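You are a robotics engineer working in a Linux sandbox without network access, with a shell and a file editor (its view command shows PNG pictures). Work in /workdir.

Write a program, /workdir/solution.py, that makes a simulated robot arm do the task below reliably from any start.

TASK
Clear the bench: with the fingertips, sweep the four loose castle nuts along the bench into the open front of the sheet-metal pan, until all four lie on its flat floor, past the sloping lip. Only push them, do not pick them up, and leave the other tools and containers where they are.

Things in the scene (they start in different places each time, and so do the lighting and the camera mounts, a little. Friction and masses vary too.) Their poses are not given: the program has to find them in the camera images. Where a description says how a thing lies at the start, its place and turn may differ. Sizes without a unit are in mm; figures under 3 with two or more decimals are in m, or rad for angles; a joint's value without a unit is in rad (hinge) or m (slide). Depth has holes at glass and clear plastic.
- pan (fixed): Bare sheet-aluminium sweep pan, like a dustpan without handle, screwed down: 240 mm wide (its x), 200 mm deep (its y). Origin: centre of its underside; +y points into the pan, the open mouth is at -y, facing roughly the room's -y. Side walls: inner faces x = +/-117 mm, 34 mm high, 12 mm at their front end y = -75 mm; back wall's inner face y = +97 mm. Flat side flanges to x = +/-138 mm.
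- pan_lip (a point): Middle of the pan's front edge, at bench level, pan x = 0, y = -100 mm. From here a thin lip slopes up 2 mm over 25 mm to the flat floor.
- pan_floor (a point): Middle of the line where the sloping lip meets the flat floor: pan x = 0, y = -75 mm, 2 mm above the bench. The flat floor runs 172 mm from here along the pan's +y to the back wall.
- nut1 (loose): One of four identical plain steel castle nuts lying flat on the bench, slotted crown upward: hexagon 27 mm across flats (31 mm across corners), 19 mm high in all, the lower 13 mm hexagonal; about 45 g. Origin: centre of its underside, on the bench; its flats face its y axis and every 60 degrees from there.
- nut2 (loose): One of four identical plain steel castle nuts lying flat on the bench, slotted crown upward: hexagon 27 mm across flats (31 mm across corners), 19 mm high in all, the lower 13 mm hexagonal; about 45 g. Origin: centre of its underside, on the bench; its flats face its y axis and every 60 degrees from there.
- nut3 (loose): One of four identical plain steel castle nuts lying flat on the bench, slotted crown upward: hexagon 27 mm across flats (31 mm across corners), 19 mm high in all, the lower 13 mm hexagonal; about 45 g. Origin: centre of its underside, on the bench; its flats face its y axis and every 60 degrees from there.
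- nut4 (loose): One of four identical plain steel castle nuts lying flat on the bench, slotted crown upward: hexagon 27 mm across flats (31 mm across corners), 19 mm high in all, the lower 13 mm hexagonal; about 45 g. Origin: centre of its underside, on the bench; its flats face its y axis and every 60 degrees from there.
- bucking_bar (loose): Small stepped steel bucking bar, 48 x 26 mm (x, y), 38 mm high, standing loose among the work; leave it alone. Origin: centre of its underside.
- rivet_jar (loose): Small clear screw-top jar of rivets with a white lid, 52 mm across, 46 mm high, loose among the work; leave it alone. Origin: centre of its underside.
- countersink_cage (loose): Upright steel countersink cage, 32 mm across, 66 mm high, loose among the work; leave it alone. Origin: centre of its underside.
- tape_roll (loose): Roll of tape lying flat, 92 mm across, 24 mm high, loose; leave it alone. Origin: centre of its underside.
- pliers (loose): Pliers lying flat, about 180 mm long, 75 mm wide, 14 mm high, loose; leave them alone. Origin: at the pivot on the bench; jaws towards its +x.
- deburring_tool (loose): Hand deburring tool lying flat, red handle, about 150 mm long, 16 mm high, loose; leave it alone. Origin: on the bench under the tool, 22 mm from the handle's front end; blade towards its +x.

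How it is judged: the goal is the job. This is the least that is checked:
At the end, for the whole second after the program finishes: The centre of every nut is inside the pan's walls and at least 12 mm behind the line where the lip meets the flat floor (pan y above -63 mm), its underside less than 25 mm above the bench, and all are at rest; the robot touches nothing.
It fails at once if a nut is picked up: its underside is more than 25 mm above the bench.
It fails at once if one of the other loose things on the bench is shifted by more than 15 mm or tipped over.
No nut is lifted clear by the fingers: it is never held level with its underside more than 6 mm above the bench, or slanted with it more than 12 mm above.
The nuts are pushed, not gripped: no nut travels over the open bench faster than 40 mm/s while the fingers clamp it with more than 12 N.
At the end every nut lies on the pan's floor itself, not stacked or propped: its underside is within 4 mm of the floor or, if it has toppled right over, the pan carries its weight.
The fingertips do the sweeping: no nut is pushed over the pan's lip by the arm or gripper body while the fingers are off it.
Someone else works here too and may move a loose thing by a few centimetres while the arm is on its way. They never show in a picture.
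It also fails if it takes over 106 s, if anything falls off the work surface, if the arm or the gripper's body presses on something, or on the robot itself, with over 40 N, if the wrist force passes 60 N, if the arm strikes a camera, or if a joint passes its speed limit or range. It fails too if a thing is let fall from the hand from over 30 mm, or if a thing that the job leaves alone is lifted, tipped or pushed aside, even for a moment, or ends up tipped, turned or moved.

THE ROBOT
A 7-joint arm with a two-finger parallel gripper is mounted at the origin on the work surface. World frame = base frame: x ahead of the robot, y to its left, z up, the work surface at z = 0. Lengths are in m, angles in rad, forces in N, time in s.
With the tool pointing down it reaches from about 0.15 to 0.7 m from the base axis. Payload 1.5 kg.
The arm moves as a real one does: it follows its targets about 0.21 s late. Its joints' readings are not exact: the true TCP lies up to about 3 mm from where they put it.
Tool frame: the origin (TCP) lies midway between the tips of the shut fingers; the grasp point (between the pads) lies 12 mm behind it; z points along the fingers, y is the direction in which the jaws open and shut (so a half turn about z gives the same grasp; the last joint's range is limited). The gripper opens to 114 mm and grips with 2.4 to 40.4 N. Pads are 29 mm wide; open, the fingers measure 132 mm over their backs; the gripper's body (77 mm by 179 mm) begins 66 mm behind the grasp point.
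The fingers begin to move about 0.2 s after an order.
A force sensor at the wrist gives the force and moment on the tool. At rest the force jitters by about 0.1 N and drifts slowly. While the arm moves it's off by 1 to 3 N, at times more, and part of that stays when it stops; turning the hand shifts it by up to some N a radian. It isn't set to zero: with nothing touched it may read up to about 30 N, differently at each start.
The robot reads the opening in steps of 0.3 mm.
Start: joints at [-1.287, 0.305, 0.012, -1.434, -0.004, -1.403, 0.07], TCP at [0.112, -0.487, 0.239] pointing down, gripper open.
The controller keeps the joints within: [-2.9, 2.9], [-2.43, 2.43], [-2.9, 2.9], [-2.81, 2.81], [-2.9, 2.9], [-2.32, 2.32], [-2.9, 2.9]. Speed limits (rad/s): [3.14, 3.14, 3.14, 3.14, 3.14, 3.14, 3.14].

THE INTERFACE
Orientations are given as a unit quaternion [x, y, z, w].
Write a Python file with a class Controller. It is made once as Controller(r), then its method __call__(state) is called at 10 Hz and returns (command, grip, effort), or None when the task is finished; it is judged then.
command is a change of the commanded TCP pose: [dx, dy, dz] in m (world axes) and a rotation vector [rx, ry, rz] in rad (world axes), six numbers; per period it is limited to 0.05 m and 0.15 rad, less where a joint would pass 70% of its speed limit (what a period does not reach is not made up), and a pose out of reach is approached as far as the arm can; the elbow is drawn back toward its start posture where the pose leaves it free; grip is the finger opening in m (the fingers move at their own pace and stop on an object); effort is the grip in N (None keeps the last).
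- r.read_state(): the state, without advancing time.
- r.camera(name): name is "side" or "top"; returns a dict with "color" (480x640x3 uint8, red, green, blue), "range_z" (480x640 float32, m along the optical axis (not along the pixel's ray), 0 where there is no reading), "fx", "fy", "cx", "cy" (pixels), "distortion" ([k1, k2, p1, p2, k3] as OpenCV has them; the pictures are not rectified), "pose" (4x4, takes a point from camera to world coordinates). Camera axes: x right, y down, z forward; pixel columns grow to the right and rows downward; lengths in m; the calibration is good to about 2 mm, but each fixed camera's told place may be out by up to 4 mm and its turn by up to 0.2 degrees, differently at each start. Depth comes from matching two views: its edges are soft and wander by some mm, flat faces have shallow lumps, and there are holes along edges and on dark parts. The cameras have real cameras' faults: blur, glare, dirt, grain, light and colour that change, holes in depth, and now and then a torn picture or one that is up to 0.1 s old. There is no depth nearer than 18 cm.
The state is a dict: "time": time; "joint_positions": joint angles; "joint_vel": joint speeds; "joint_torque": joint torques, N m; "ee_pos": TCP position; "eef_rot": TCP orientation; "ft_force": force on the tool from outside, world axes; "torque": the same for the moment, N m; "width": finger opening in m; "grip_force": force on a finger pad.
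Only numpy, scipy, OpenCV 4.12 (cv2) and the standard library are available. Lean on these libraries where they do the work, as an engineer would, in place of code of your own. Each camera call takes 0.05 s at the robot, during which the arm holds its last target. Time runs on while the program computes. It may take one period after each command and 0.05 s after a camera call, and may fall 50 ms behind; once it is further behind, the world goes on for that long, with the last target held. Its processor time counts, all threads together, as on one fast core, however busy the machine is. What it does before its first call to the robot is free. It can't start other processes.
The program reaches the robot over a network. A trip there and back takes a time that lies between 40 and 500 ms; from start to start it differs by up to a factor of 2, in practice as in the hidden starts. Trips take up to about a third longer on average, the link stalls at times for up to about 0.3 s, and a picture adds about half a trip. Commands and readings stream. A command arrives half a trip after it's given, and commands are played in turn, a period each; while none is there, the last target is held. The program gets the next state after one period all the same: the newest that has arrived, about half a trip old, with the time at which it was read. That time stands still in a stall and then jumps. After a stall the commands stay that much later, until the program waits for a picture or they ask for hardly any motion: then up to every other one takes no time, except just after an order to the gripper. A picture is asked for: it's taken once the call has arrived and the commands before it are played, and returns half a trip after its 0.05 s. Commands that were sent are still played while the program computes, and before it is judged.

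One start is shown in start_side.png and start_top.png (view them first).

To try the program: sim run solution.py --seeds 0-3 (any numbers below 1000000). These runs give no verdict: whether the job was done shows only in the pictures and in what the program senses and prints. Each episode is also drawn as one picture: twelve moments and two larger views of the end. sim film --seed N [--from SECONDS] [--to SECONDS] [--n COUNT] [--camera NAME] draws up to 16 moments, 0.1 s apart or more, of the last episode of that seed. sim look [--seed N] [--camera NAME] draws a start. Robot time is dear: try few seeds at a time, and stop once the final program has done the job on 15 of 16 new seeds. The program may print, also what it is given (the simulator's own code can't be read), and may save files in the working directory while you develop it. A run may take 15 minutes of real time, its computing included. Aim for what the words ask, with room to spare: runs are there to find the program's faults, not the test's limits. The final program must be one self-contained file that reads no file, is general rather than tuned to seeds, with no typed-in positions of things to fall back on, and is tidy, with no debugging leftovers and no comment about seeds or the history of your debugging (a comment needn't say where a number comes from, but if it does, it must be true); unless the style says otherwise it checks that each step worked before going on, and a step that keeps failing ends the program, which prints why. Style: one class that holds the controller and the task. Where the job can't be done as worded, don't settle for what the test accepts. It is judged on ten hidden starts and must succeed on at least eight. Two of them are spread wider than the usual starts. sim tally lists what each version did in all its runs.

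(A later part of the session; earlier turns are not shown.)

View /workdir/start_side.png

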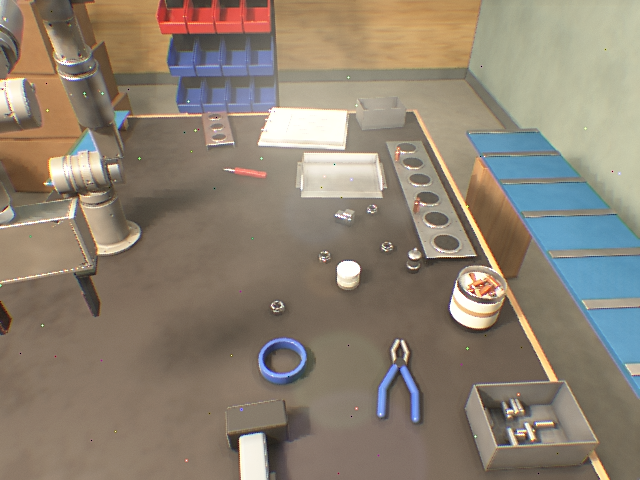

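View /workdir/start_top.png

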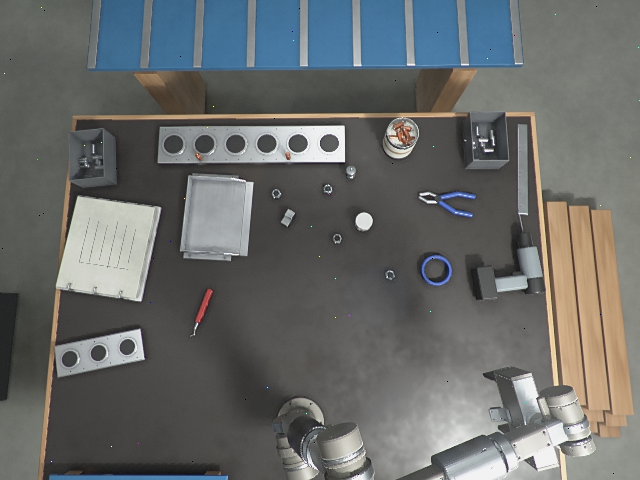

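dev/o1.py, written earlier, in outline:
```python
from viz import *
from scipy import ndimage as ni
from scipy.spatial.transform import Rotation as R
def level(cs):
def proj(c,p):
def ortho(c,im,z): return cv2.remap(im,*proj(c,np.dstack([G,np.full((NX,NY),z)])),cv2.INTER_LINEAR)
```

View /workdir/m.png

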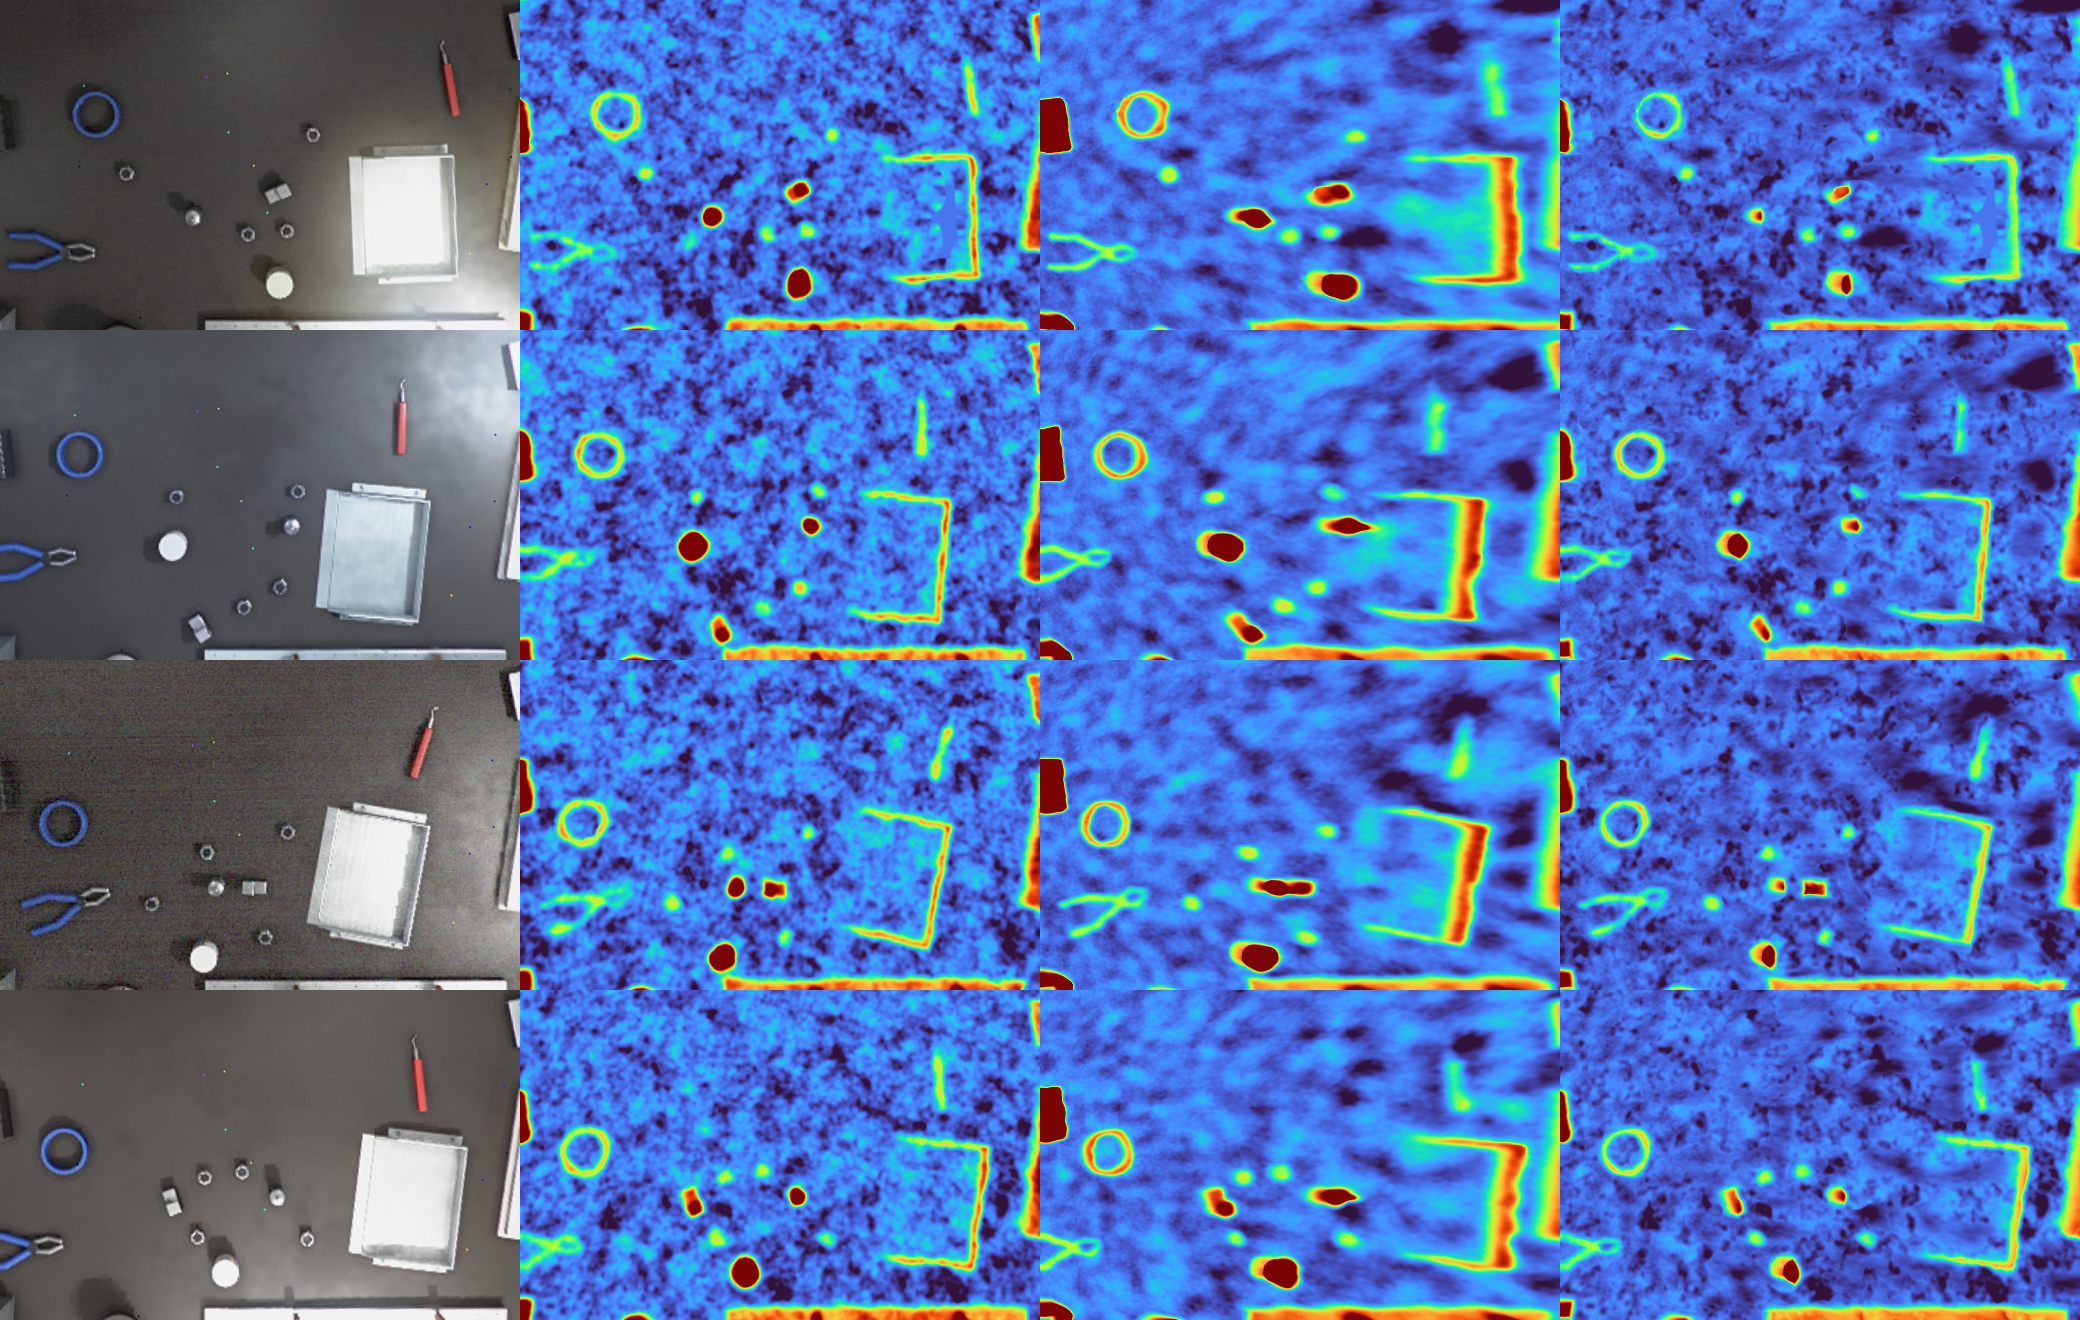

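```bash
cd /workdir; cat > dev/o2.py <<'E'
from o1 import *
rows=[];allc=[]
for i in range(1,9):
    d=pickle.load(open(f'data/s{i}.pk','rb')); t,s=level(d['top'][:1]),level(d['side'][:1])
    ht,hs=H(t),H(s); f=(np.minimum(ht,hs+.006)+np.minimum(hs,ht+.006))/2
    dog=ni.gaussian_filter(f,2.5)-ni.gaussian_filter(f,10)
    mx=ni.maximum_filter(ni.gaussian_filter(ht,1.5),21)
    pk=np.argwhere((dog==ni.maximum_filter(dog,11))&(mx<.022)&(G[...,1]>-.33)&(G[...,1]<.12)); pk=sorted(pk,key=lambda k:-dog[tuple(k)])[:7]
    print(i,[(round(dog[tuple(k)]*1e3,1),round(ht[tuple(k)]*1e3),round(hs[tuple(k)]*1e3)) for k in pk])
    r=[]
    for c in(t,s):
      for k in pk[:5]:
        g=np.stack(np.meshgrid(np.arange(-30,30,.333),np.arange(-30,30,.333),indexing='ij'),-1)*1e-3+G[tuple(k)]
        r.append(cv2.remap(c['color'],*proj(c,np.dstack([g,np.full(g.shape[:2],.016)])),cv2.INTER_CUBIC)[...,::-1])
    rows.append(np.hstack(r))
cv2.imwrite('m.png',np.vstack(rows))
E
python3 dev/o2.py
```

View /workdir/m.png

```text
1 [(np.float32(10.3), 18, 13), (np.float32(9.3), 13, 15), (np.float32(8.8), 10, 16), (np.float32(7.6), 14, 12), (np.float32(6.5), 21, 23), (np.float32(6.2), 22, 24), (np.float32(2.8), 8, 1)]
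2 [(np.float32(9.9), 15, 13), (np.float32(9.5), 15, 13), (np.float32(8.7), 14, 13), (np.float32(8.7), 16, 18), (np.float32(8.7), 14, 14), (np.float32(7.8), 17, 17), (np.float32(7.3), 22, 22)]
3 [(np.float32(9.9), 16, 14), (np.float32(9.7), 16, 13), (np.float32(7.8), 10, 13), (np.float32(2.4), 6, 3), (np.float32(2.4), 5, 3), (np.float32(2.3), 5, 3), (np.float32(2.2), 3, 1)]
4 [(np.float32(10.8), 19, 14), (np.float32(10.4), 13, 15), (np.float32(8.6), 11, 16), (np.float32(7.3), 21, 18), (np.float32(7.2), 12, 8), (np.float32(6.1), 20, 21), (np.float32(5.5), 22, 19)]
5 [(np.float32(9.5), 15, 14), (np.float32(9.3), 14, 16), (np.float32(9.2), 12, 15), (np.float32(9.0), 12, 14), (np.float32(6.3), 20, 21), (np.float32(2.4), 3, 3), (np.float32(2.4), 6, 0)]
6 [(np.float32(10.8), 19, 17), (np.float32(9.2), 13, 13), (np.float32(9.1), 11, 15), (np.float32(8.8), 12, 16), (np.float32(7.0), 22, 23), (np.float32(6.5), 20, 25), (np.float32(2.4), 3, 3)]
7 [(np.float32(9.5), 16, 12), (np.float32(9.5), 14, 15), (np.float32(9.1), 20, 23), (np.float32(8.6), 10, 14), (np.float32(8.4), 14, 12), (np.float32(2.9), 8, 2), (np.float32(2.9), 3, 8)]
8 [(np.float32(11.2), 17, 17), (np.float32(10.1), 17, 14), (np.float32(8.8), 12, 13), (np.float32(8.1), 9, 15), (np.float32(7.1), 21, 21), (np.float32(3.6), 5, 19), (np.float32(2.3), 7, 1)]
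```

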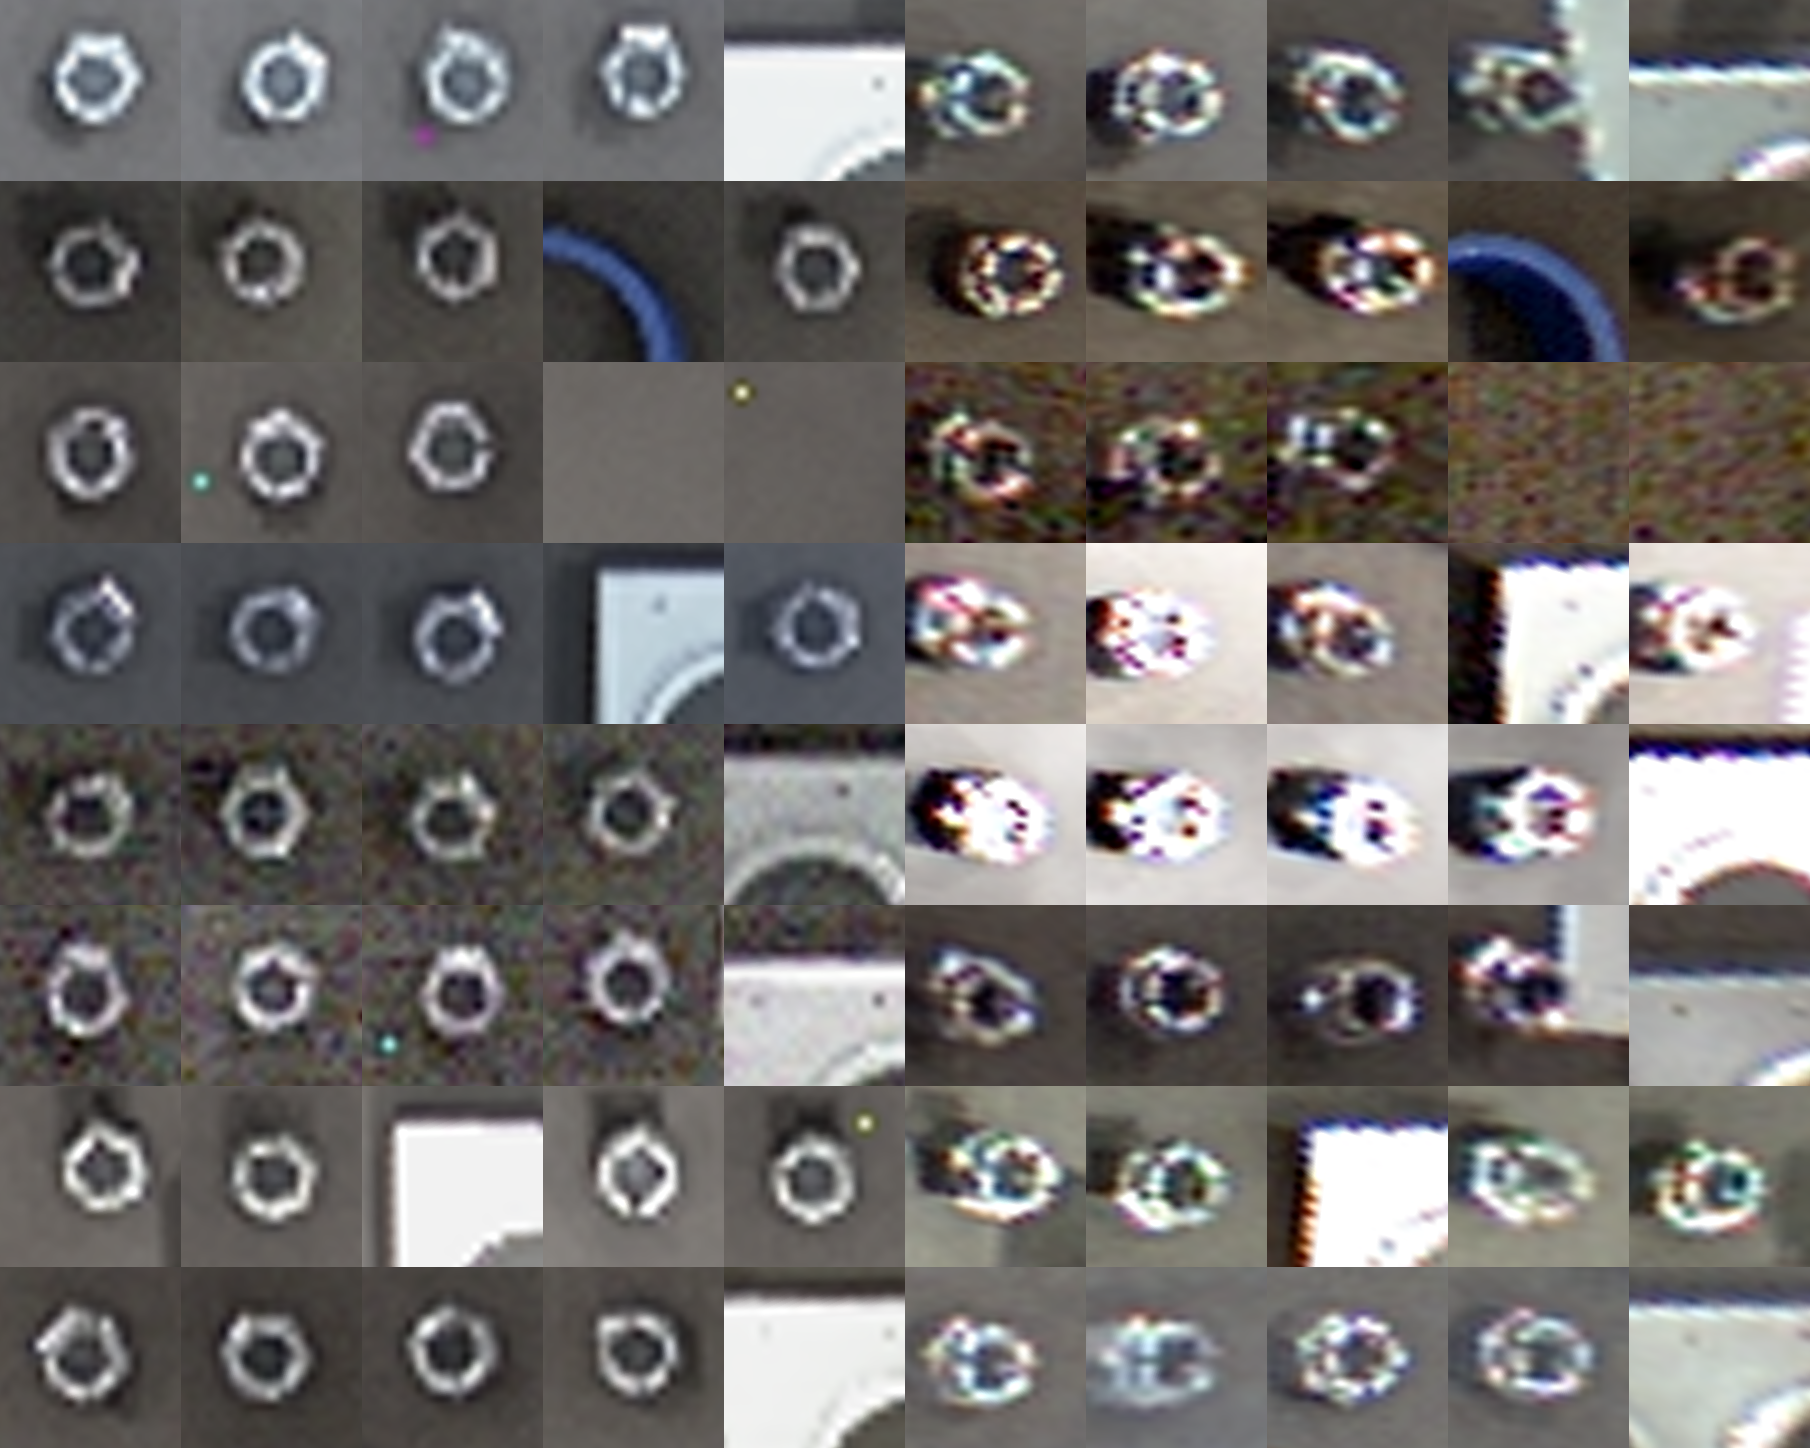

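```bash
cd /workdir; cat > solution.py <<'E'
"""Sweep four castle nuts into the pan with the fingertips.

The fingers are held a little less than a nut's width apart and moved edge first, so a nut
settles in the notch between them and can be steered without being gripped. For each nut the
program surveys the bench, plans a curved push round the other things, checks that nothing was
moved in the meantime, pushes, and surveys again to see the result.
"""
from collections import deque
from types import SimpleNamespace

import cv2
import numpy as np
from scipy import ndimage, optimize
from scipy.spatial.transform import Rotation

PERIOD = 0.1
TIME_LIMIT = 106.0

# Things (m). The pan's sizes are in its own frame.
NUT_COUNT = 4
NUT_RADIUS = 0.016
NUT_RING = 0.011            # radius of the bright ring a nut shows from above
NUT_MAX_HEIGHT = 0.025      # whatever measures higher is not a nut
PAN_WALL_X, PAN_FLANGE_X = 0.117, 0.138
PAN_LIP_Y, PAN_FLOOR_Y, PAN_BACK_Y = -0.100, -0.075, 0.097
PAN_DONE_Y = -0.050         # a nut seen behind this line is well on the flat floor
PAN_ROWS_Y = (0.035, -0.022)  # the first two nuts go to the back row, the others in front

# Hand (m, N, rad).
GAP, EFFORT = 0.021, 5.0
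FINGER_HALF_LENGTH, FINGER_HALF_SPAN = 0.0145, GAP / 2 + 0.009
NOTCH = 0.024               # from the TCP to the centre of a nut that sits in the notch
RUN_UP = 0.017              # the fingers come down this far short of the nut
BODY_CLEAR_Z = 0.072        # the gripper's body passes over anything lower
BENCH_Z, PAN_Z, HOVER_Z = 0.006, 0.008, 0.10
REACH = (0.20, 0.70)
WRIST_RANGE = 2.6           # of the hand's yaw either side of the arm's direction
FORCE_LIMIT = 10.0

# Speeds (m/s, rad/s).
TRAVEL_SPEED, LIFT_SPEED, PUSH_SPEED, SLOW_SPEED = 0.33, 0.16, 0.085, 0.045
TRAVEL_TURN, PUSH_TURN = 1.2, 0.9

# Overhead maps, indexed [x, y], cover what the arm can reach in front of it.
CELL = 0.002
MAP_ORIGIN = np.array([0.10, -0.60])
MAP_SHAPE = (360, 600)

# Push planning (m).
STEP = 0.012
CURVATURES = np.array([0, 1, -1, 2, -2]) / 0.07
AMPLE_CLEARANCE = 0.030
MARGINS = (0.012, 0.007, 0.003)  # least clearance, tried in this order


class Controller:
    def __init__(self, r):
        self.robot = r
        cells = np.stack(np.indices(MAP_SHAPE), axis=-1)
        self.grid = (MAP_ORIGIN + CELL * cells).astype(np.float32)
        self.bench_planes = {}
        self.views = {}         # per camera, from the last survey
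        self.heights = np.zeros(MAP_SHAPE, np.float32)  # of everything but nuts and pan
        self.pan = None         # x, y, yaw
        self.nuts = []
        self.forces = deque(maxlen=15)
        self.state = self.target = None  # target: commanded x, y, z, yaw
        self.tilt = np.zeros(3)
        self.steps = self.run()

    def __call__(self, state):
        self.state = state
        self.forces.append(np.asarray(state["ft_force"]))
        command = next(self.steps, None)
        return None if command is None else (command, GAP, EFFORT)

    # ------------------------------------------------------------------ task

    def run(self):
        self.read_pose()
        try:
            yield from self.clear_bench()
            print("Done: all four nuts lie on the pan's floor.")
        except RuntimeError as error:
            print(f"Stopped: {error}.")
            yield from self.follow([self.raised()], LIFT_SPEED)
        yield from self.wait(0.5)

    def clear_bench(self):
        setbacks = 0
        waiting = yield from self.count_nuts()
        while waiting:
            path = self.choose_push(waiting)
            needed = 9.0 + len(path) * STEP / PUSH_SPEED
            if self.state["time"] + needed > TIME_LIMIT:
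                raise RuntimeError(f"no time left for {len(waiting)} more nut(s)")
            trouble = yield from self.push(path)
            yield from self.stand_clear()
            before, waiting = len(waiting), (yield from self.count_nuts())
            if len(waiting) < before:
                setbacks = 0
                continue
            setbacks += 1
            trouble = trouble or "the nut did not arrive in the pan"
            if setbacks == 4:
                raise RuntimeError(f"four pushes in a row failed, the last because {trouble}")
            print(f"Trying again: {trouble}.")

    def count_nuts(self):
        """Survey until all nuts are accounted for; return those not yet in the pan."""
        for attempt in range(3):
            if attempt:
                yield from self.stand_clear(0.05 * attempt)
            self.survey()
            waiting = [nut for nut in self.nuts if not self.in_pan(nut)]
            if len(self.nuts) == NUT_COUNT or waiting:
                return waiting
        raise RuntimeError(f"only {len(self.nuts)} of the {NUT_COUNT} nuts can be seen")

    def push(self, path):
        """Push a nut along path (rows of x, y, heading). Return what went wrong, if anything."""
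        poses, speeds = self.hand_poses(path)
        above = np.r_[poses[0, :2], self.travel_height(poses[0, :2]), poses[0, 3]]
        yield from self.follow([above], TRAVEL_SPEED)
        yield from self.wait(0.2)
        if self.scene_changed(path, check_nut=True):
            return "something was moved"
        self.read_pose()
        if np.linalg.norm(self.target[:3] - above[:3]) > 0.03:
            return "the hand did not reach the nut"

        near = poses[0] + [0, 0, 0.022, 0]
        landed = yield from self.follow([above, near, poses[0]],
                                        [SLOW_SPEED, LIFT_SPEED, SLOW_SPEED], guarded=True)
        if not landed:
            return "the fingers came down on something"
        if self.scene_changed(path, check_nut=False):
            return "something was moved"

        pushed = yield from self.follow(poses[1:], speeds[1:], PUSH_TURN, guarded=True)
        last = np.argmin(np.linalg.norm(poses[:, :2] - self.target[:2], axis=1))
        yield from self.follow([poses[max(last - (1 if pushed else 3), 0)]], PUSH_SPEED)
        return None if pushed else "the push met resistance"

    def stand_clear(self, further=0.0):
        """Lift the hand and take it behind the pan, where it hides little from the cameras."""
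        spot = self.from_pan(np.array([-0.03, PAN_BACK_Y + 0.05 + further]))
        spot *= min(1.0, 0.6 / np.linalg.norm(spot))
        lifted = self.raised()
        lifted[2] = max(lifted[2], self.travel_height(spot))
        direction = np.arctan2(spot[1], spot[0])
        yaw = np.clip(lifted[3], direction - WRIST_RANGE + 0.3, direction + WRIST_RANGE - 0.3)
        yield from self.follow([lifted, np.r_[spot, lifted[2] + 0.04, yaw]],
                               [LIFT_SPEED, TRAVEL_SPEED])
        yield from self.wait(0.2)

    # ---------------------------------------------------------------- motion

    def read_pose(self):
        """Take the resting hand's measured pose as the commanded one."""
        self.state = self.robot.read_state()
        position, turn = self.state["ee_pos"], Rotation.from_quat(self.state["eef_rot"])
        axis = turn.apply([1, 0, 0])
        direction = np.arctan2(position[1], position[0])
        yaw = direction + self.wrap(np.arctan2(axis[1], axis[0]) - direction)
        self.target = np.r_[position, yaw]
        self.tilt = np.cross(turn.apply([0, 0, 1]), [0, 0, -1])

    def raised(self):
        return np.r_[self.target[:2], max(self.target[2], HOVER_Z), self.target[3]]

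    def travel_height(self, goal):
        """A fingertip height that clears everything on the straight way to goal."""
        line = np.linspace(self.target[:2], goal, 60)
        nearby = cv2.dilate(self.heights, np.ones((41, 41), np.uint8))
        return max(HOVER_Z, self.lookup(nearby, line).max() + 0.03)

    def wait(self, seconds):
        for _ in range(round(seconds / PERIOD)):
            yield np.zeros(6)

    def follow(self, poses, speeds, turn_rate=TRAVEL_TURN, guarded=False):
        """Move through poses (x, y, z, yaw). If guarded, stop on contact and return False."""
        poses = np.vstack([self.target, poses])
        legs = np.diff(poses, axis=0)
        durations = np.maximum(np.linalg.norm(legs[:, :3], axis=1) / speeds,
                               np.abs(legs[:, 3]) / turn_rate)
        times = np.r_[0, np.cumsum(durations + 1e-6)]
        ticks = np.arange(0, times[-1] + 3 * PERIOD, PERIOD) - PERIOD
        samples = np.column_stack([np.interp(ticks, times, column) for column in poses.T])
        samples = ndimage.uniform_filter1d(samples, 3, axis=0, mode="nearest")
        for sample in np.vstack([samples[1:], poses[-1]]):
            jump = self.forces[-1] - np.median(self.forces, axis=0)
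            if guarded and np.linalg.norm(jump) > FORCE_LIMIT:
                return False
            change, self.target = sample - self.target, sample
            levelling, self.tilt = 0.5 * self.tilt, 0.5 * self.tilt
            yield np.r_[change[:3], levelling + [0, 0, change[3]]]
        return True

    def hand_poses(self, path):
        """The hand's poses and speeds for a nut's path, as far as the wrist can turn along."""
        ahead = self.unit(path[:, 2])
        tips = path[:, :2] - NOTCH * ahead
        tips = np.vstack([tips[0] - RUN_UP * ahead[0], tips])
        headings = np.r_[path[0, 2], path[:, 2]]
        directions = np.arctan2(tips[:, 1], tips[:, 0])

        def usable(yaws):
            return int(np.cumprod(np.abs(yaws - directions) < WRIST_RANGE).sum())

        yaws = max((headings + half_turns * np.pi for half_turns in range(-3, 3)),
                   key=lambda yaws: (usable(yaws), -abs(yaws[0] - self.target[3])))
        depth = self.to_pan(tips)[:, 1]
        z = np.interp(depth, [PAN_LIP_Y - 0.03, PAN_LIP_Y], [BENCH_Z, PAN_Z])
        at_lip = np.abs(depth + NOTCH + NUT_RADIUS - PAN_LIP_Y - 0.005) < 0.02
        speeds = np.where(at_lip | (np.arange(len(z)) < 3), SLOW_SPEED, PUSH_SPEED)
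        count = usable(yaws)
        return np.column_stack([tips, z, yaws])[:count], speeds[:count]

    # -------------------------------------------------------------- planning

    def choose_push(self, waiting):
        """The path of the nut nearest the pan among those with the most room."""
        waiting = sorted(waiting, key=lambda nut: -self.to_pan(nut)[1])
        row = PAN_ROWS_Y[0] if len(waiting) > 2 else PAN_ROWS_Y[1]
        for margin in MARGINS:
            for nut in waiting:
                path = self.plan(nut, row, margin)
                if path is not None:
                    return path
        raise RuntimeError("no nut can be pushed to the pan without touching something else")

    def room_around(self, nut):
        """Maps of the distance to the nearest obstacle: for nut and fingers, and for the body."""
        x, y = np.moveaxis(self.to_pan(self.grid), -1, 0)
        outer = np.where(y > PAN_FLOOR_Y, PAN_FLANGE_X, PAN_WALL_X + 0.004)
        pan = (np.abs(x) < outer) & (y > PAN_LIP_Y) & (y < PAN_BACK_Y + 0.004)
        blocked = (self.heights > 0) | (pan & ((np.abs(x) > PAN_WALL_X) | (y > PAN_BACK_Y)))
        blocked |= self.discs([other for other in self.nuts if other is not nut], NUT_RADIUS)
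        return [CELL * cv2.distanceTransform((~mask).astype(np.uint8), cv2.DIST_L2, 5)
                for mask in (blocked, self.heights > BODY_CLEAR_Z)]

    def hand_clearance(self, room, tips, headings):
        """Free distance round the hand with its TCP at tips; negative where it cannot go."""
        ahead, left = self.unit(headings), self.unit(headings + np.pi / 2)
        outline = [tips + a * FINGER_HALF_LENGTH * ahead + b * FINGER_HALF_SPAN * left
                   for a, b in ((1, 1), (1, -1), (0, 1), (0, -1), (-1, 1), (-1, 0), (-1, -1))]
        fingers = self.lookup(room[0], np.stack(outline)).min(axis=0)
        body = self.lookup(room[1], np.stack([tips + b * left for b in (-0.055, 0, 0.055)]))
        radius = np.linalg.norm(tips, axis=-1)
        reachable = (radius > REACH[0]) & (radius < REACH[1])
        return np.where(reachable, np.minimum(fingers, body.min(axis=0) - 0.055), -1.0)

    def plan(self, nut, row, margin):
        """Hybrid A* over the nut's place and heading, expanded in batches. None if no way."""
        room = self.room_around(nut)
        nut_margin = min(margin, float(self.lookup(room[0], nut)) - NUT_RADIUS - CELL)
        inward = self.pan[2] + np.pi / 2

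        def crowding(clearance):
            return np.clip(1 - clearance / AMPLE_CLEARANCE, 0, None) ** 2

        # A node is x, y, heading, cost so far, estimated total cost, index of its parent.
        headings = inward + np.radians(np.arange(-180, 180, 10))
        landing = np.min([self.hand_clearance(room, nut - back * self.unit(headings), headings)
                          for back in (NOTCH, NOTCH + RUN_UP)], axis=0)
        cost = 0.4 * crowding(landing)
        frontier = np.column_stack([np.tile(nut, (len(cost), 1)), headings, cost, cost,
                                    np.full(len(cost), -1)])[landing >= margin]
        best = np.full((MAP_SHAPE[0] // 3 + 1) * (MAP_SHAPE[1] // 3 + 1) * 36, np.inf)
        expanded, count = [], 0
        while len(frontier) and count < 120000:
            order = np.argpartition(frontier[:, 4], min(500, len(frontier) - 1))
            batch, frontier = frontier[order[:500]], frontier[order[500:]]
            x, y = self.to_pan(batch[:, :2]).T
            arrived = ((y > row - STEP / 2) & (y < PAN_BACK_Y) & (np.abs(x) < 0.075)
                       & (np.cos(batch[:, 2] - inward) > 0.8))
            if arrived.any():
                nodes = np.vstack(expanded + [batch])
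                chain = [batch[arrived][np.argmin(batch[arrived, 3])]]
                while chain[-1][5] >= 0:
                    chain.append(nodes[int(chain[-1][5])])
                return np.array(chain[::-1])[:, :3]

            # The first step is straight, to seat the nut in the notch.
            parent, choice = np.nonzero((batch[:, 5:] >= 0) | (CURVATURES == 0))
            turn = CURVATURES[choice] * STEP
            place = batch[parent, :2] + STEP * self.unit(batch[parent, 2] + turn / 2)
            heading = batch[parent, 2] + turn
            hand = self.hand_clearance(room, place - NOTCH * self.unit(heading), heading)
            own = self.lookup(room[0], place) - NUT_RADIUS
            x, y = self.to_pan(place).T
            at_lip = (np.abs(y - PAN_LIP_Y) < 0.025) & (np.abs(x) < PAN_FLANGE_X)
            cost = batch[parent, 3] + STEP * (
                1 + 8 * crowding(np.minimum(hand, own)) + 10 * turn ** 2
                + 3 * at_lip * (1 - np.cos(heading - inward)))
            inside = (np.abs(x) < PAN_WALL_X) & (y > PAN_LIP_Y) & (y < PAN_BACK_Y)
            to_mouth = np.hypot(np.clip(np.abs(x) - 0.075, 0, None), y - PAN_LIP_Y)
            to_go = np.where(inside, np.abs(row - y), to_mouth + row - PAN_LIP_Y)
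            children = np.column_stack([place, heading, cost, cost + 1.15 * to_go, count + parent])
            children = children[(hand >= margin) & (own >= nut_margin)]
            expanded.append(batch)
            count += len(batch)

            children = children[np.argsort(children[:, 3])]
            i, j = self.cell_of(children[:, :2])
            sector = np.round((children[:, 2] - inward) * 18 / np.pi).astype(int) % 36
            keys, first = np.unique((i // 3 * (MAP_SHAPE[1] // 3 + 1) + j // 3) * 36 + sector,
                                    return_index=True)
            better = children[first, 3] < best[keys] - 0.002
            best[keys[better]] = children[first[better], 3]
            frontier = np.vstack([frontier, children[first[better]]])
        return None

    # ------------------------------------------------------------ perception

    def look(self, name, frames=1):
        """Per pixel of one camera: brightness, world point, height, and what the arm hides."""
        shots = [self.robot.camera(name) for _ in range(frames)]
        self.state = self.robot.read_state()
        shot = shots[0]
        matrix = np.array([[shot["fx"], 0, shot["cx"]], [0, shot["fy"], shot["cy"]], [0, 0, 1]])
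        distortion = np.asarray(shot["distortion"], float)
        ranges = np.stack([s["range_z"] for s in shots])
        depth = ranges.sum(axis=0) / np.maximum((ranges > 0).sum(axis=0), 1).astype(np.float32)
        gray = np.mean([cv2.cvtColor(s["color"], cv2.COLOR_RGB2GRAY) for s in shots],
                       axis=0, dtype=np.float32)
        if distortion.any():
            maps = cv2.initUndistortRectifyMap(matrix, distortion, None, matrix,
                                               depth.shape[::-1], cv2.CV_32FC1)
            depth = cv2.remap(depth, *maps, cv2.INTER_NEAREST)
            gray = cv2.remap(gray, *maps, cv2.INTER_LINEAR)

        pose = np.asarray(shot["pose"])
        v, u = np.indices(depth.shape, np.float32)
        points = cv2.transform(np.dstack([u * depth, v * depth, depth]),
                               np.c_[pose[:3, :3] @ np.linalg.inv(matrix), pose[:3, 3]])
        valid = depth > 0
        if name not in self.bench_planes:
            self.bench_planes[name] = self.fit_bench(points[valid])
        a, b, c = self.bench_planes[name]
        height = (points[..., 2] - a * points[..., 0] - b * points[..., 1] - c).astype(np.float32)

        tcp = self.state["ee_pos"]
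        off_axis = np.hypot(points[..., 0] - tcp[0], points[..., 1] - tcp[1])
        arm = valid & ((height > 0.15) | ((off_axis < 0.13) & (height > tcp[2] + 0.068)))
        arm = cv2.morphologyEx(arm.astype(np.uint8), cv2.MORPH_OPEN, np.ones((2, 2), np.uint8))
        view = SimpleNamespace(gray=gray, points=points, pose=pose, matrix=matrix, name=name)
        corners = [(x, y, z) for x in (-0.025, 0.025) for y in (-0.025, 0.025) for z in (0, 0.1)]
        fingers = np.column_stack(self.project(view, tcp + np.array(corners)))
        cv2.fillConvexPoly(arm, cv2.convexHull(fingers.round().astype(np.int32)), 1)
        view.hidden = cv2.dilate(arm, np.ones((13, 13), np.uint8)) > 0
        view.height = self.blur(np.where(valid & ~view.hidden, height.clip(-0.01), np.nan), 0.8)
        view.height[view.hidden] = np.nan
        view.valid = valid & ~view.hidden
        return view

    def fit_bench(self, points):
        """The bench as this camera measures it: z = a x + b y + c."""
        points = points[::7]
        radius = np.hypot(points[:, 0], points[:, 1])
        points = points[(points[:, 0] > MAP_ORIGIN[0]) & (radius < REACH[1])
                        & (np.abs(points[:, 2]) < 0.02)].astype(float)
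        if len(points) < 500:
            raise RuntimeError("a camera does not see the bench")
        design = np.c_[points[:, :2], np.ones(len(points))]
        keep = np.ones(len(points), bool)
        for tolerance in (0.008, 0.006, 0.005, 0.005):
            plane = np.linalg.lstsq(design[keep], points[keep, 2], rcond=None)[0]
            keep = np.abs(points[:, 2] - design @ plane) < tolerance
        return plane

    def project(self, view, points):
        """Pixel columns and rows of points given with their height above the bench."""
        a, b, c = self.bench_planes[view.name]
        points = points + (a * points[..., :1] + b * points[..., 1:2] + c) * np.array([0, 0, 1])
        rays = (points - view.pose[:3, 3]) @ (view.pose[:3, :3] @ view.matrix.T)
        return [(rays[..., k] / rays[..., 2]).astype(np.float32) for k in (0, 1)]

    def overhead(self, view, image, z):
        """The image laid on the map as if all it shows were at height z."""
        points = np.dstack([self.grid, np.full(MAP_SHAPE, z, np.float32)])
        return cv2.remap(image, *self.project(view, points), cv2.INTER_LINEAR,
                         borderValue=float("nan"))

    def standing(self, view, floor):
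        """Map of the heights above floor, each entered where its point really is."""
        chosen = view.valid & (view.height > floor)
        heights = np.zeros(MAP_SHAPE, np.float32)
        np.maximum.at(heights, self.cell_of(view.points[chosen][:, :2]), view.height[chosen])
        heights[[0, -1]] = heights[:, [0, -1]] = 0
        return cv2.morphologyEx(heights, cv2.MORPH_CLOSE, np.ones((4, 4), np.uint8), anchor=(2, 2))

    def survey(self):
        """Find the pan, the nuts and the obstacles."""
        top, side = self.look("top", 2), self.look("side")
        self.views = {"top": top, "side": side}
        from_top, from_side = (self.overhead(v, v.height, 0.012) for v in (top, side))
        tall = self.standing(top, 0.014)
        unseen = np.isnan(from_top)
        tall = np.where(unseen, np.maximum(tall, self.standing(side, NUT_MAX_HEIGHT)), tall)
        if self.pan is None:
            self.pan = self.find_pan(tall)

        x, y = np.moveaxis(self.to_pan(self.grid), -1, 0)
        pan = (np.abs(x) < PAN_FLANGE_X) & (y > PAN_LIP_Y) & (y < PAN_BACK_Y + 0.02)
        walls = pan & (y > PAN_FLOOR_Y - 0.008) & ((np.abs(x) > PAN_WALL_X - 0.014)
                                                   | (y > PAN_BACK_Y - 0.018))
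        tall[walls] = 0
        # Each camera may raise the other's reading only a little: it may be looking at
        # something that stands in front.
        low = (np.fmin(from_top, from_side + 0.004) + np.fmin(from_side, from_top + 0.004)) / 2
        low = np.where(walls, 0, np.nan_to_num(low)).astype(np.float32)
        self.nuts = self.find_nuts(top, low, tall)

        low = cv2.GaussianBlur(low, (0, 0), 1.0)
        low[(low < 0.0065) | pan | unseen | self.grow(tall > NUT_MAX_HEIGHT, 0.012)] = 0
        heights = np.maximum(tall, low)
        heights[(heights < NUT_MAX_HEIGHT) & (pan | self.discs(self.nuts, 0.024))] = 0
        labels, _ = ndimage.label(heights > 0)
        heights[np.bincount(labels.ravel())[labels] < 25] = 0
        hidden = self.overhead(top, top.hidden.astype(np.float32), 0.012) > 0
        self.heights = np.where(hidden, np.maximum(self.heights, heights), heights)

    def find_pan(self, tall):
        """Fit the U of the pan's three walls to the map of standing things."""
        along, across = np.linspace(-0.04, 0.095, 28), np.linspace(-0.115, 0.115, 46)

        def outline(out):
            x = np.full_like(along, PAN_WALL_X + 0.0015 + out)
            back = np.full_like(across, PAN_BACK_Y + 0.0015 + out)
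            return np.vstack([np.c_[x, along], np.c_[-x, along], np.c_[across, back]])

        shape = np.vstack([outline(0), outline(-0.02), outline(0.02)])
        weights = np.repeat([1, -0.7, -0.3], len(shape) // 3) / (len(shape) // 3)
        ridge = cv2.GaussianBlur(((tall > 0) & (tall < 0.05)).astype(np.float32), (0, 0), 2.0)

        def placed(pose):
            return shape @ self.rotation(pose[2]).T + pose[:2]

        def misfit(pose):
            cells = (placed(pose) - MAP_ORIGIN) / CELL
            return -weights @ ndimage.map_coordinates(ridge, cells.T, order=1)

        coarse, guesses = np.ascontiguousarray(ridge[::2, ::2]), []
        for yaw in np.radians(np.arange(-45, 46, 3)):
            kernel = np.zeros((101, 101), np.float32)
            cells = np.round(placed([0, 0, yaw]) / (2 * CELL)).astype(int) + 50
            np.add.at(kernel, tuple(cells.T), weights)
            score = cv2.filter2D(coarse, -1, kernel, borderType=cv2.BORDER_CONSTANT)
            cell = np.unravel_index(score.argmax(), score.shape)
            guesses.append(np.r_[MAP_ORIGIN + 2 * CELL * np.array(cell), yaw])
        guess = min(guesses, key=misfit)
        simplex = guess + np.vstack([np.zeros(3), np.diag([0.003, 0.003, 0.02])])
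        fit = optimize.minimize(misfit, guess, method="Nelder-Mead",
                                options={"initial_simplex": simplex})
        if fit.fun > -0.25:
            raise RuntimeError("the pan cannot be found")
        return fit.x

    def find_nuts(self, top, low, tall):
        """Nuts are low bumps that show a ring from above or, failing that, stand alone."""
        too_high = tall > NUT_MAX_HEIGHT
        low = np.where(self.grow(too_high, 0.008), 0, low.clip(None, 0.02)).astype(np.float32)
        smooth = cv2.GaussianBlur(low, (0, 0), 2.5)
        bump = smooth - cv2.GaussianBlur(low, (0, 0), 10)
        radius = CELL * np.hypot(*np.mgrid[-9:10, -9:10])
        ring = np.exp(-0.5 * ((radius - NUT_RING) / 0.0025) ** 2).astype(np.float32)
        gray = np.nan_to_num(self.overhead(top, top.gray, 0.015))
        likeness = np.pad(cv2.matchTemplate(gray, ring, cv2.TM_CCOEFF_NORMED), 9)
        peaks = (bump == ndimage.maximum_filter(bump, 9)) & (bump > 0.0035)
        peaks &= ~self.grow(too_high, 0.012)
        peaks[:15] = peaks[-15:] = peaks[:, :15] = peaks[:, -15:] = False
        circle = 0.028 * self.unit(np.linspace(0, 2 * np.pi, 24, endpoint=False))

        found = []
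        for i, j in np.argwhere(peaks):
            place = self.grid[i, j].astype(float)
            around = self.lookup(smooth, place + circle)
            alone = smooth[i, j] - around.max() > 0.4 * (smooth[i, j] - np.median(around))
            window = np.s_[i - 6:i + 7, j - 6:j + 7]
            match = likeness[window].max()
            if match > 0.6:
                weights = (likeness[window] - 0.75 * match).clip(0)
                place = np.tensordot(weights, self.grid[window], 2) / weights.sum()
            elif not (alone and bump[i, j] > 0.005):
                continue
            found.append((100 * bump[i, j] + match + 0.3 * alone, place))
        nuts = []
        for _, place in sorted(found, key=lambda item: -item[0]):
            if all(np.linalg.norm(place - nut) > 0.02 for nut in nuts):
                nuts.append(place)
        return nuts[:NUT_COUNT]

    def scene_changed(self, path, check_nut):
        """Has something come near the path since the survey, or has its nut left its place?"""
        corridor = self.discs(np.vstack([path[:, :2], self.target[:2]]), 0.055)
        corridor &= ~self.discs([path[0, :2]], 0.025)
        drops = []
        for name, before in self.views.items():
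            now = self.look(name)
            known = np.where(np.isnan(before.height), 1.0, before.height).astype(np.float32)
            rise = self.blur(now.height - cv2.dilate(known, np.ones((5, 5), np.uint8)), 1.0)
            new = now.points[now.valid & (rise > 0.008)]
            if self.lookup(corridor, new[:, :2]).sum() >= 8:
                return True
            drop = self.overhead(now, before.height - now.height, 0.012)
            drop = drop[self.discs([path[0, :2]], 0.01)]
            if np.isfinite(drop).mean() > 0.7:
                drops.append(np.nanmean(drop))
        return bool(check_nut and drops and np.mean(drops) > 0.005)

    # -------------------------------------------------------------- geometry

    def to_pan(self, points):
        return (points - self.pan[:2]) @ self.rotation(self.pan[2])

    def from_pan(self, points):
        return points @ self.rotation(self.pan[2]).T + self.pan[:2]

    def in_pan(self, nut):
        x, y = self.to_pan(nut)
        return abs(x) < PAN_WALL_X and PAN_DONE_Y < y < PAN_BACK_Y

    def lookup(self, grid_map, points):
        return grid_map[self.cell_of(points)]

    def discs(self, centres, radius):
        mask = np.zeros(MAP_SHAPE, np.uint8)
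        for centre in centres:
            i, j = self.cell_of(centre)
            cv2.circle(mask, (int(j), int(i)), round(radius / CELL), 1, -1)
        return mask > 0

    @staticmethod
    def cell_of(points):
        cells = np.round((points - MAP_ORIGIN) / CELL).astype(int)
        return tuple(np.clip(cells[..., k], 0, MAP_SHAPE[k] - 1) for k in (0, 1))

    @staticmethod
    def grow(mask, distance):
        size = 2 * round(distance / CELL) + 1
        disc = cv2.getStructuringElement(cv2.MORPH_ELLIPSE, (size, size))
        return cv2.dilate(mask.astype(np.uint8), disc) > 0

    @staticmethod
    def blur(image, sigma):
        """Gaussian blur that skips NaNs, and leaves NaN where little is known."""
        known = np.isfinite(image)
        total = cv2.GaussianBlur(np.where(known, image, 0).astype(np.float32), (0, 0), sigma)
        weight = cv2.GaussianBlur(known.astype(np.float32), (0, 0), sigma)
        return total / np.where(weight > 0.25, weight, np.float32("nan"))

    @staticmethod
    def rotation(angle):
        return np.array([[np.cos(angle), -np.sin(angle)], [np.sin(angle), np.cos(angle)]])

    @staticmethod
    def unit(angle):
        return np.stack([np.cos(angle), np.sin(angle)], axis=-1)

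    @staticmethod
    def wrap(angle):
        return (angle + np.pi) % (2 * np.pi) - np.pi
E
python3 - <<'E'
s=open('solution.py').read()
s=s.replace("np.ones((4, 4), np.uint8), anchor=(2, 2))","np.ones((5, 5), np.uint8))")
open('solution.py','w').write(s)
E
cat > dev/off.py <<'E'
import sys,pickle,time,numpy as np,cv2
sys.path.insert(0,'/workdir'); import solution as S
class Fake:
    def __init__(s,d): s.d=d; s.i={'top':0,'side':0}
    def read_state(s): return s.d['st']
    def camera(s,n): s.i[n]+=1; return s.d[n][(s.i[n]-1)%len(s.d[n])]
def draw(c,paths):
    t=c.views['top']; im=cv2.cvtColor(np.nan_to_num(c.overhead(t,t.gray,.02)).astype(np.uint8),cv2.COLOR_GRAY2BGR)
    k=2; im=cv2.resize(im,None,fx=k,fy=k)
    P=lambda p:tuple((((np.array(p)-S.MAP_ORIGIN)/S.CELL+.5)*k)[::-1].astype(int).tolist())
    for thr,col in((0,(0,0,255)),(S.BODY_CLEAR_Z,(255,0,255))):
        cs,_=cv2.findContours(cv2.resize((c.heights>thr).astype(np.uint8),None,fx=k,fy=k,interpolation=0),cv2.RETR_LIST,cv2.CHAIN_APPROX_NONE); cv2.drawContours(im,cs,-1,col,1)
    cv2.polylines(im,[np.array([P(c.from_pan(np.array(q))) for q in((-.118,-.1),(-.118,.1),(.118,.1),(.118,-.1))])],True,(255,128,0),1)
    for n in c.nuts: cv2.circle(im,P(n),16,(0,255,0),1)
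    for p in paths:
        cv2.polylines(im,[np.array([P(q[:2]) for q in p])],False,(0,255,255),1)
        for j,q in enumerate(np.vstack([p[:1],p[::3]])):
            a,l=c.unit(q[2]),c.unit(q[2]+np.pi/2); t=q[:2]-(S.NOTCH+(S.RUN_UP if j==0 else 0))*a
            cv2.polylines(im,[np.array([P(t+u*.0145*a+v*.0195*l) for u,v in((1,1),(1,-1),(-1,-1),(-1,1))])],True,(255,255,0),1)
    return im[60:680,80:1060]
if __name__=='__main__':
  ims=[]
  for f in sys.argv[1:]:
    d=pickle.load(open(f,'rb')); c=S.Controller(Fake(d)); c.read_pose()
    t=time.process_time(); c.survey(); t1=time.process_time()-t
    print(f,'survey',round(t1,2),'pan',c.pan.round(3),len(c.nuts))
    nuts=list(c.nuts); paths=[]; w=list(nuts)
    while w:
        t=time.process_time(); p=c.choose_push(w); t1=time.process_time()-t
        n=min(w,key=lambda n:np.linalg.norm(n-p[0,:2])); room=c.room_around(n)
        print('  ',n.round(3),len(p),'t',round(t1,2),'clear',c.hand_clearance(room,p[:,:2]-S.NOTCH*c.unit(p[:,2]),p[:,2]).min().round(3),(c.lookup(room[0],p[:,:2]).min()-.016).round(3),len(c.hand_poses(p)[0])-1-len(p))
        w=[x for x in w if x is not n]; c.nuts=[x for x in c.nuts if x is not n]+[p[-1,:2]]; paths.append(p)
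    t=time.process_time(); print('   changed',c.scene_changed(paths[-1],True),round(time.process_time()-t,2))
    c.nuts=nuts; ims.append(draw(c,paths))
  for k in range(0,len(ims),4):
    q=(ims[k:k+4]+[ims[0]*0]*3)[:4]; cv2.imwrite(f'm{k//4}.png',np.vstack([np.hstack(q[:2]),np.hstack(q[2:])]))
E
OMP_NUM_THREADS=1 python3 dev/off.py data/s?.pk
```

View /workdir/m0.png

View /workdir/m1.png

```text
data/s1.pk survey 0.25 pan [0.597 0.229 0.204] 4
   [ 0.536 -0.084] 30 t 0.06 clear 0.026 0.029 0
   [ 0.679 -0.079] 31 t 0.06 clear 0.015 0.018 0
   [ 0.407 -0.137] 32 t 0.06 clear 0.028 0.027 0
Traceback (most recent call last):
  File "/workdir/dev/off.py", line 29, in <module>
    t=time.process_time(); p=c.choose_push(w); t1=time.process_time()-t
                             ~~~~~~~~~~~~~^^^
  File "/workdir/solution.py", line 232, in choose_push
    raise RuntimeError("no nut can be pushed to the pan without touching something else")
RuntimeError: no nut can be pushed to the pan without touching something else
```

```text
The path /workdir/m0.png does not exist. Please provide a valid path.
```

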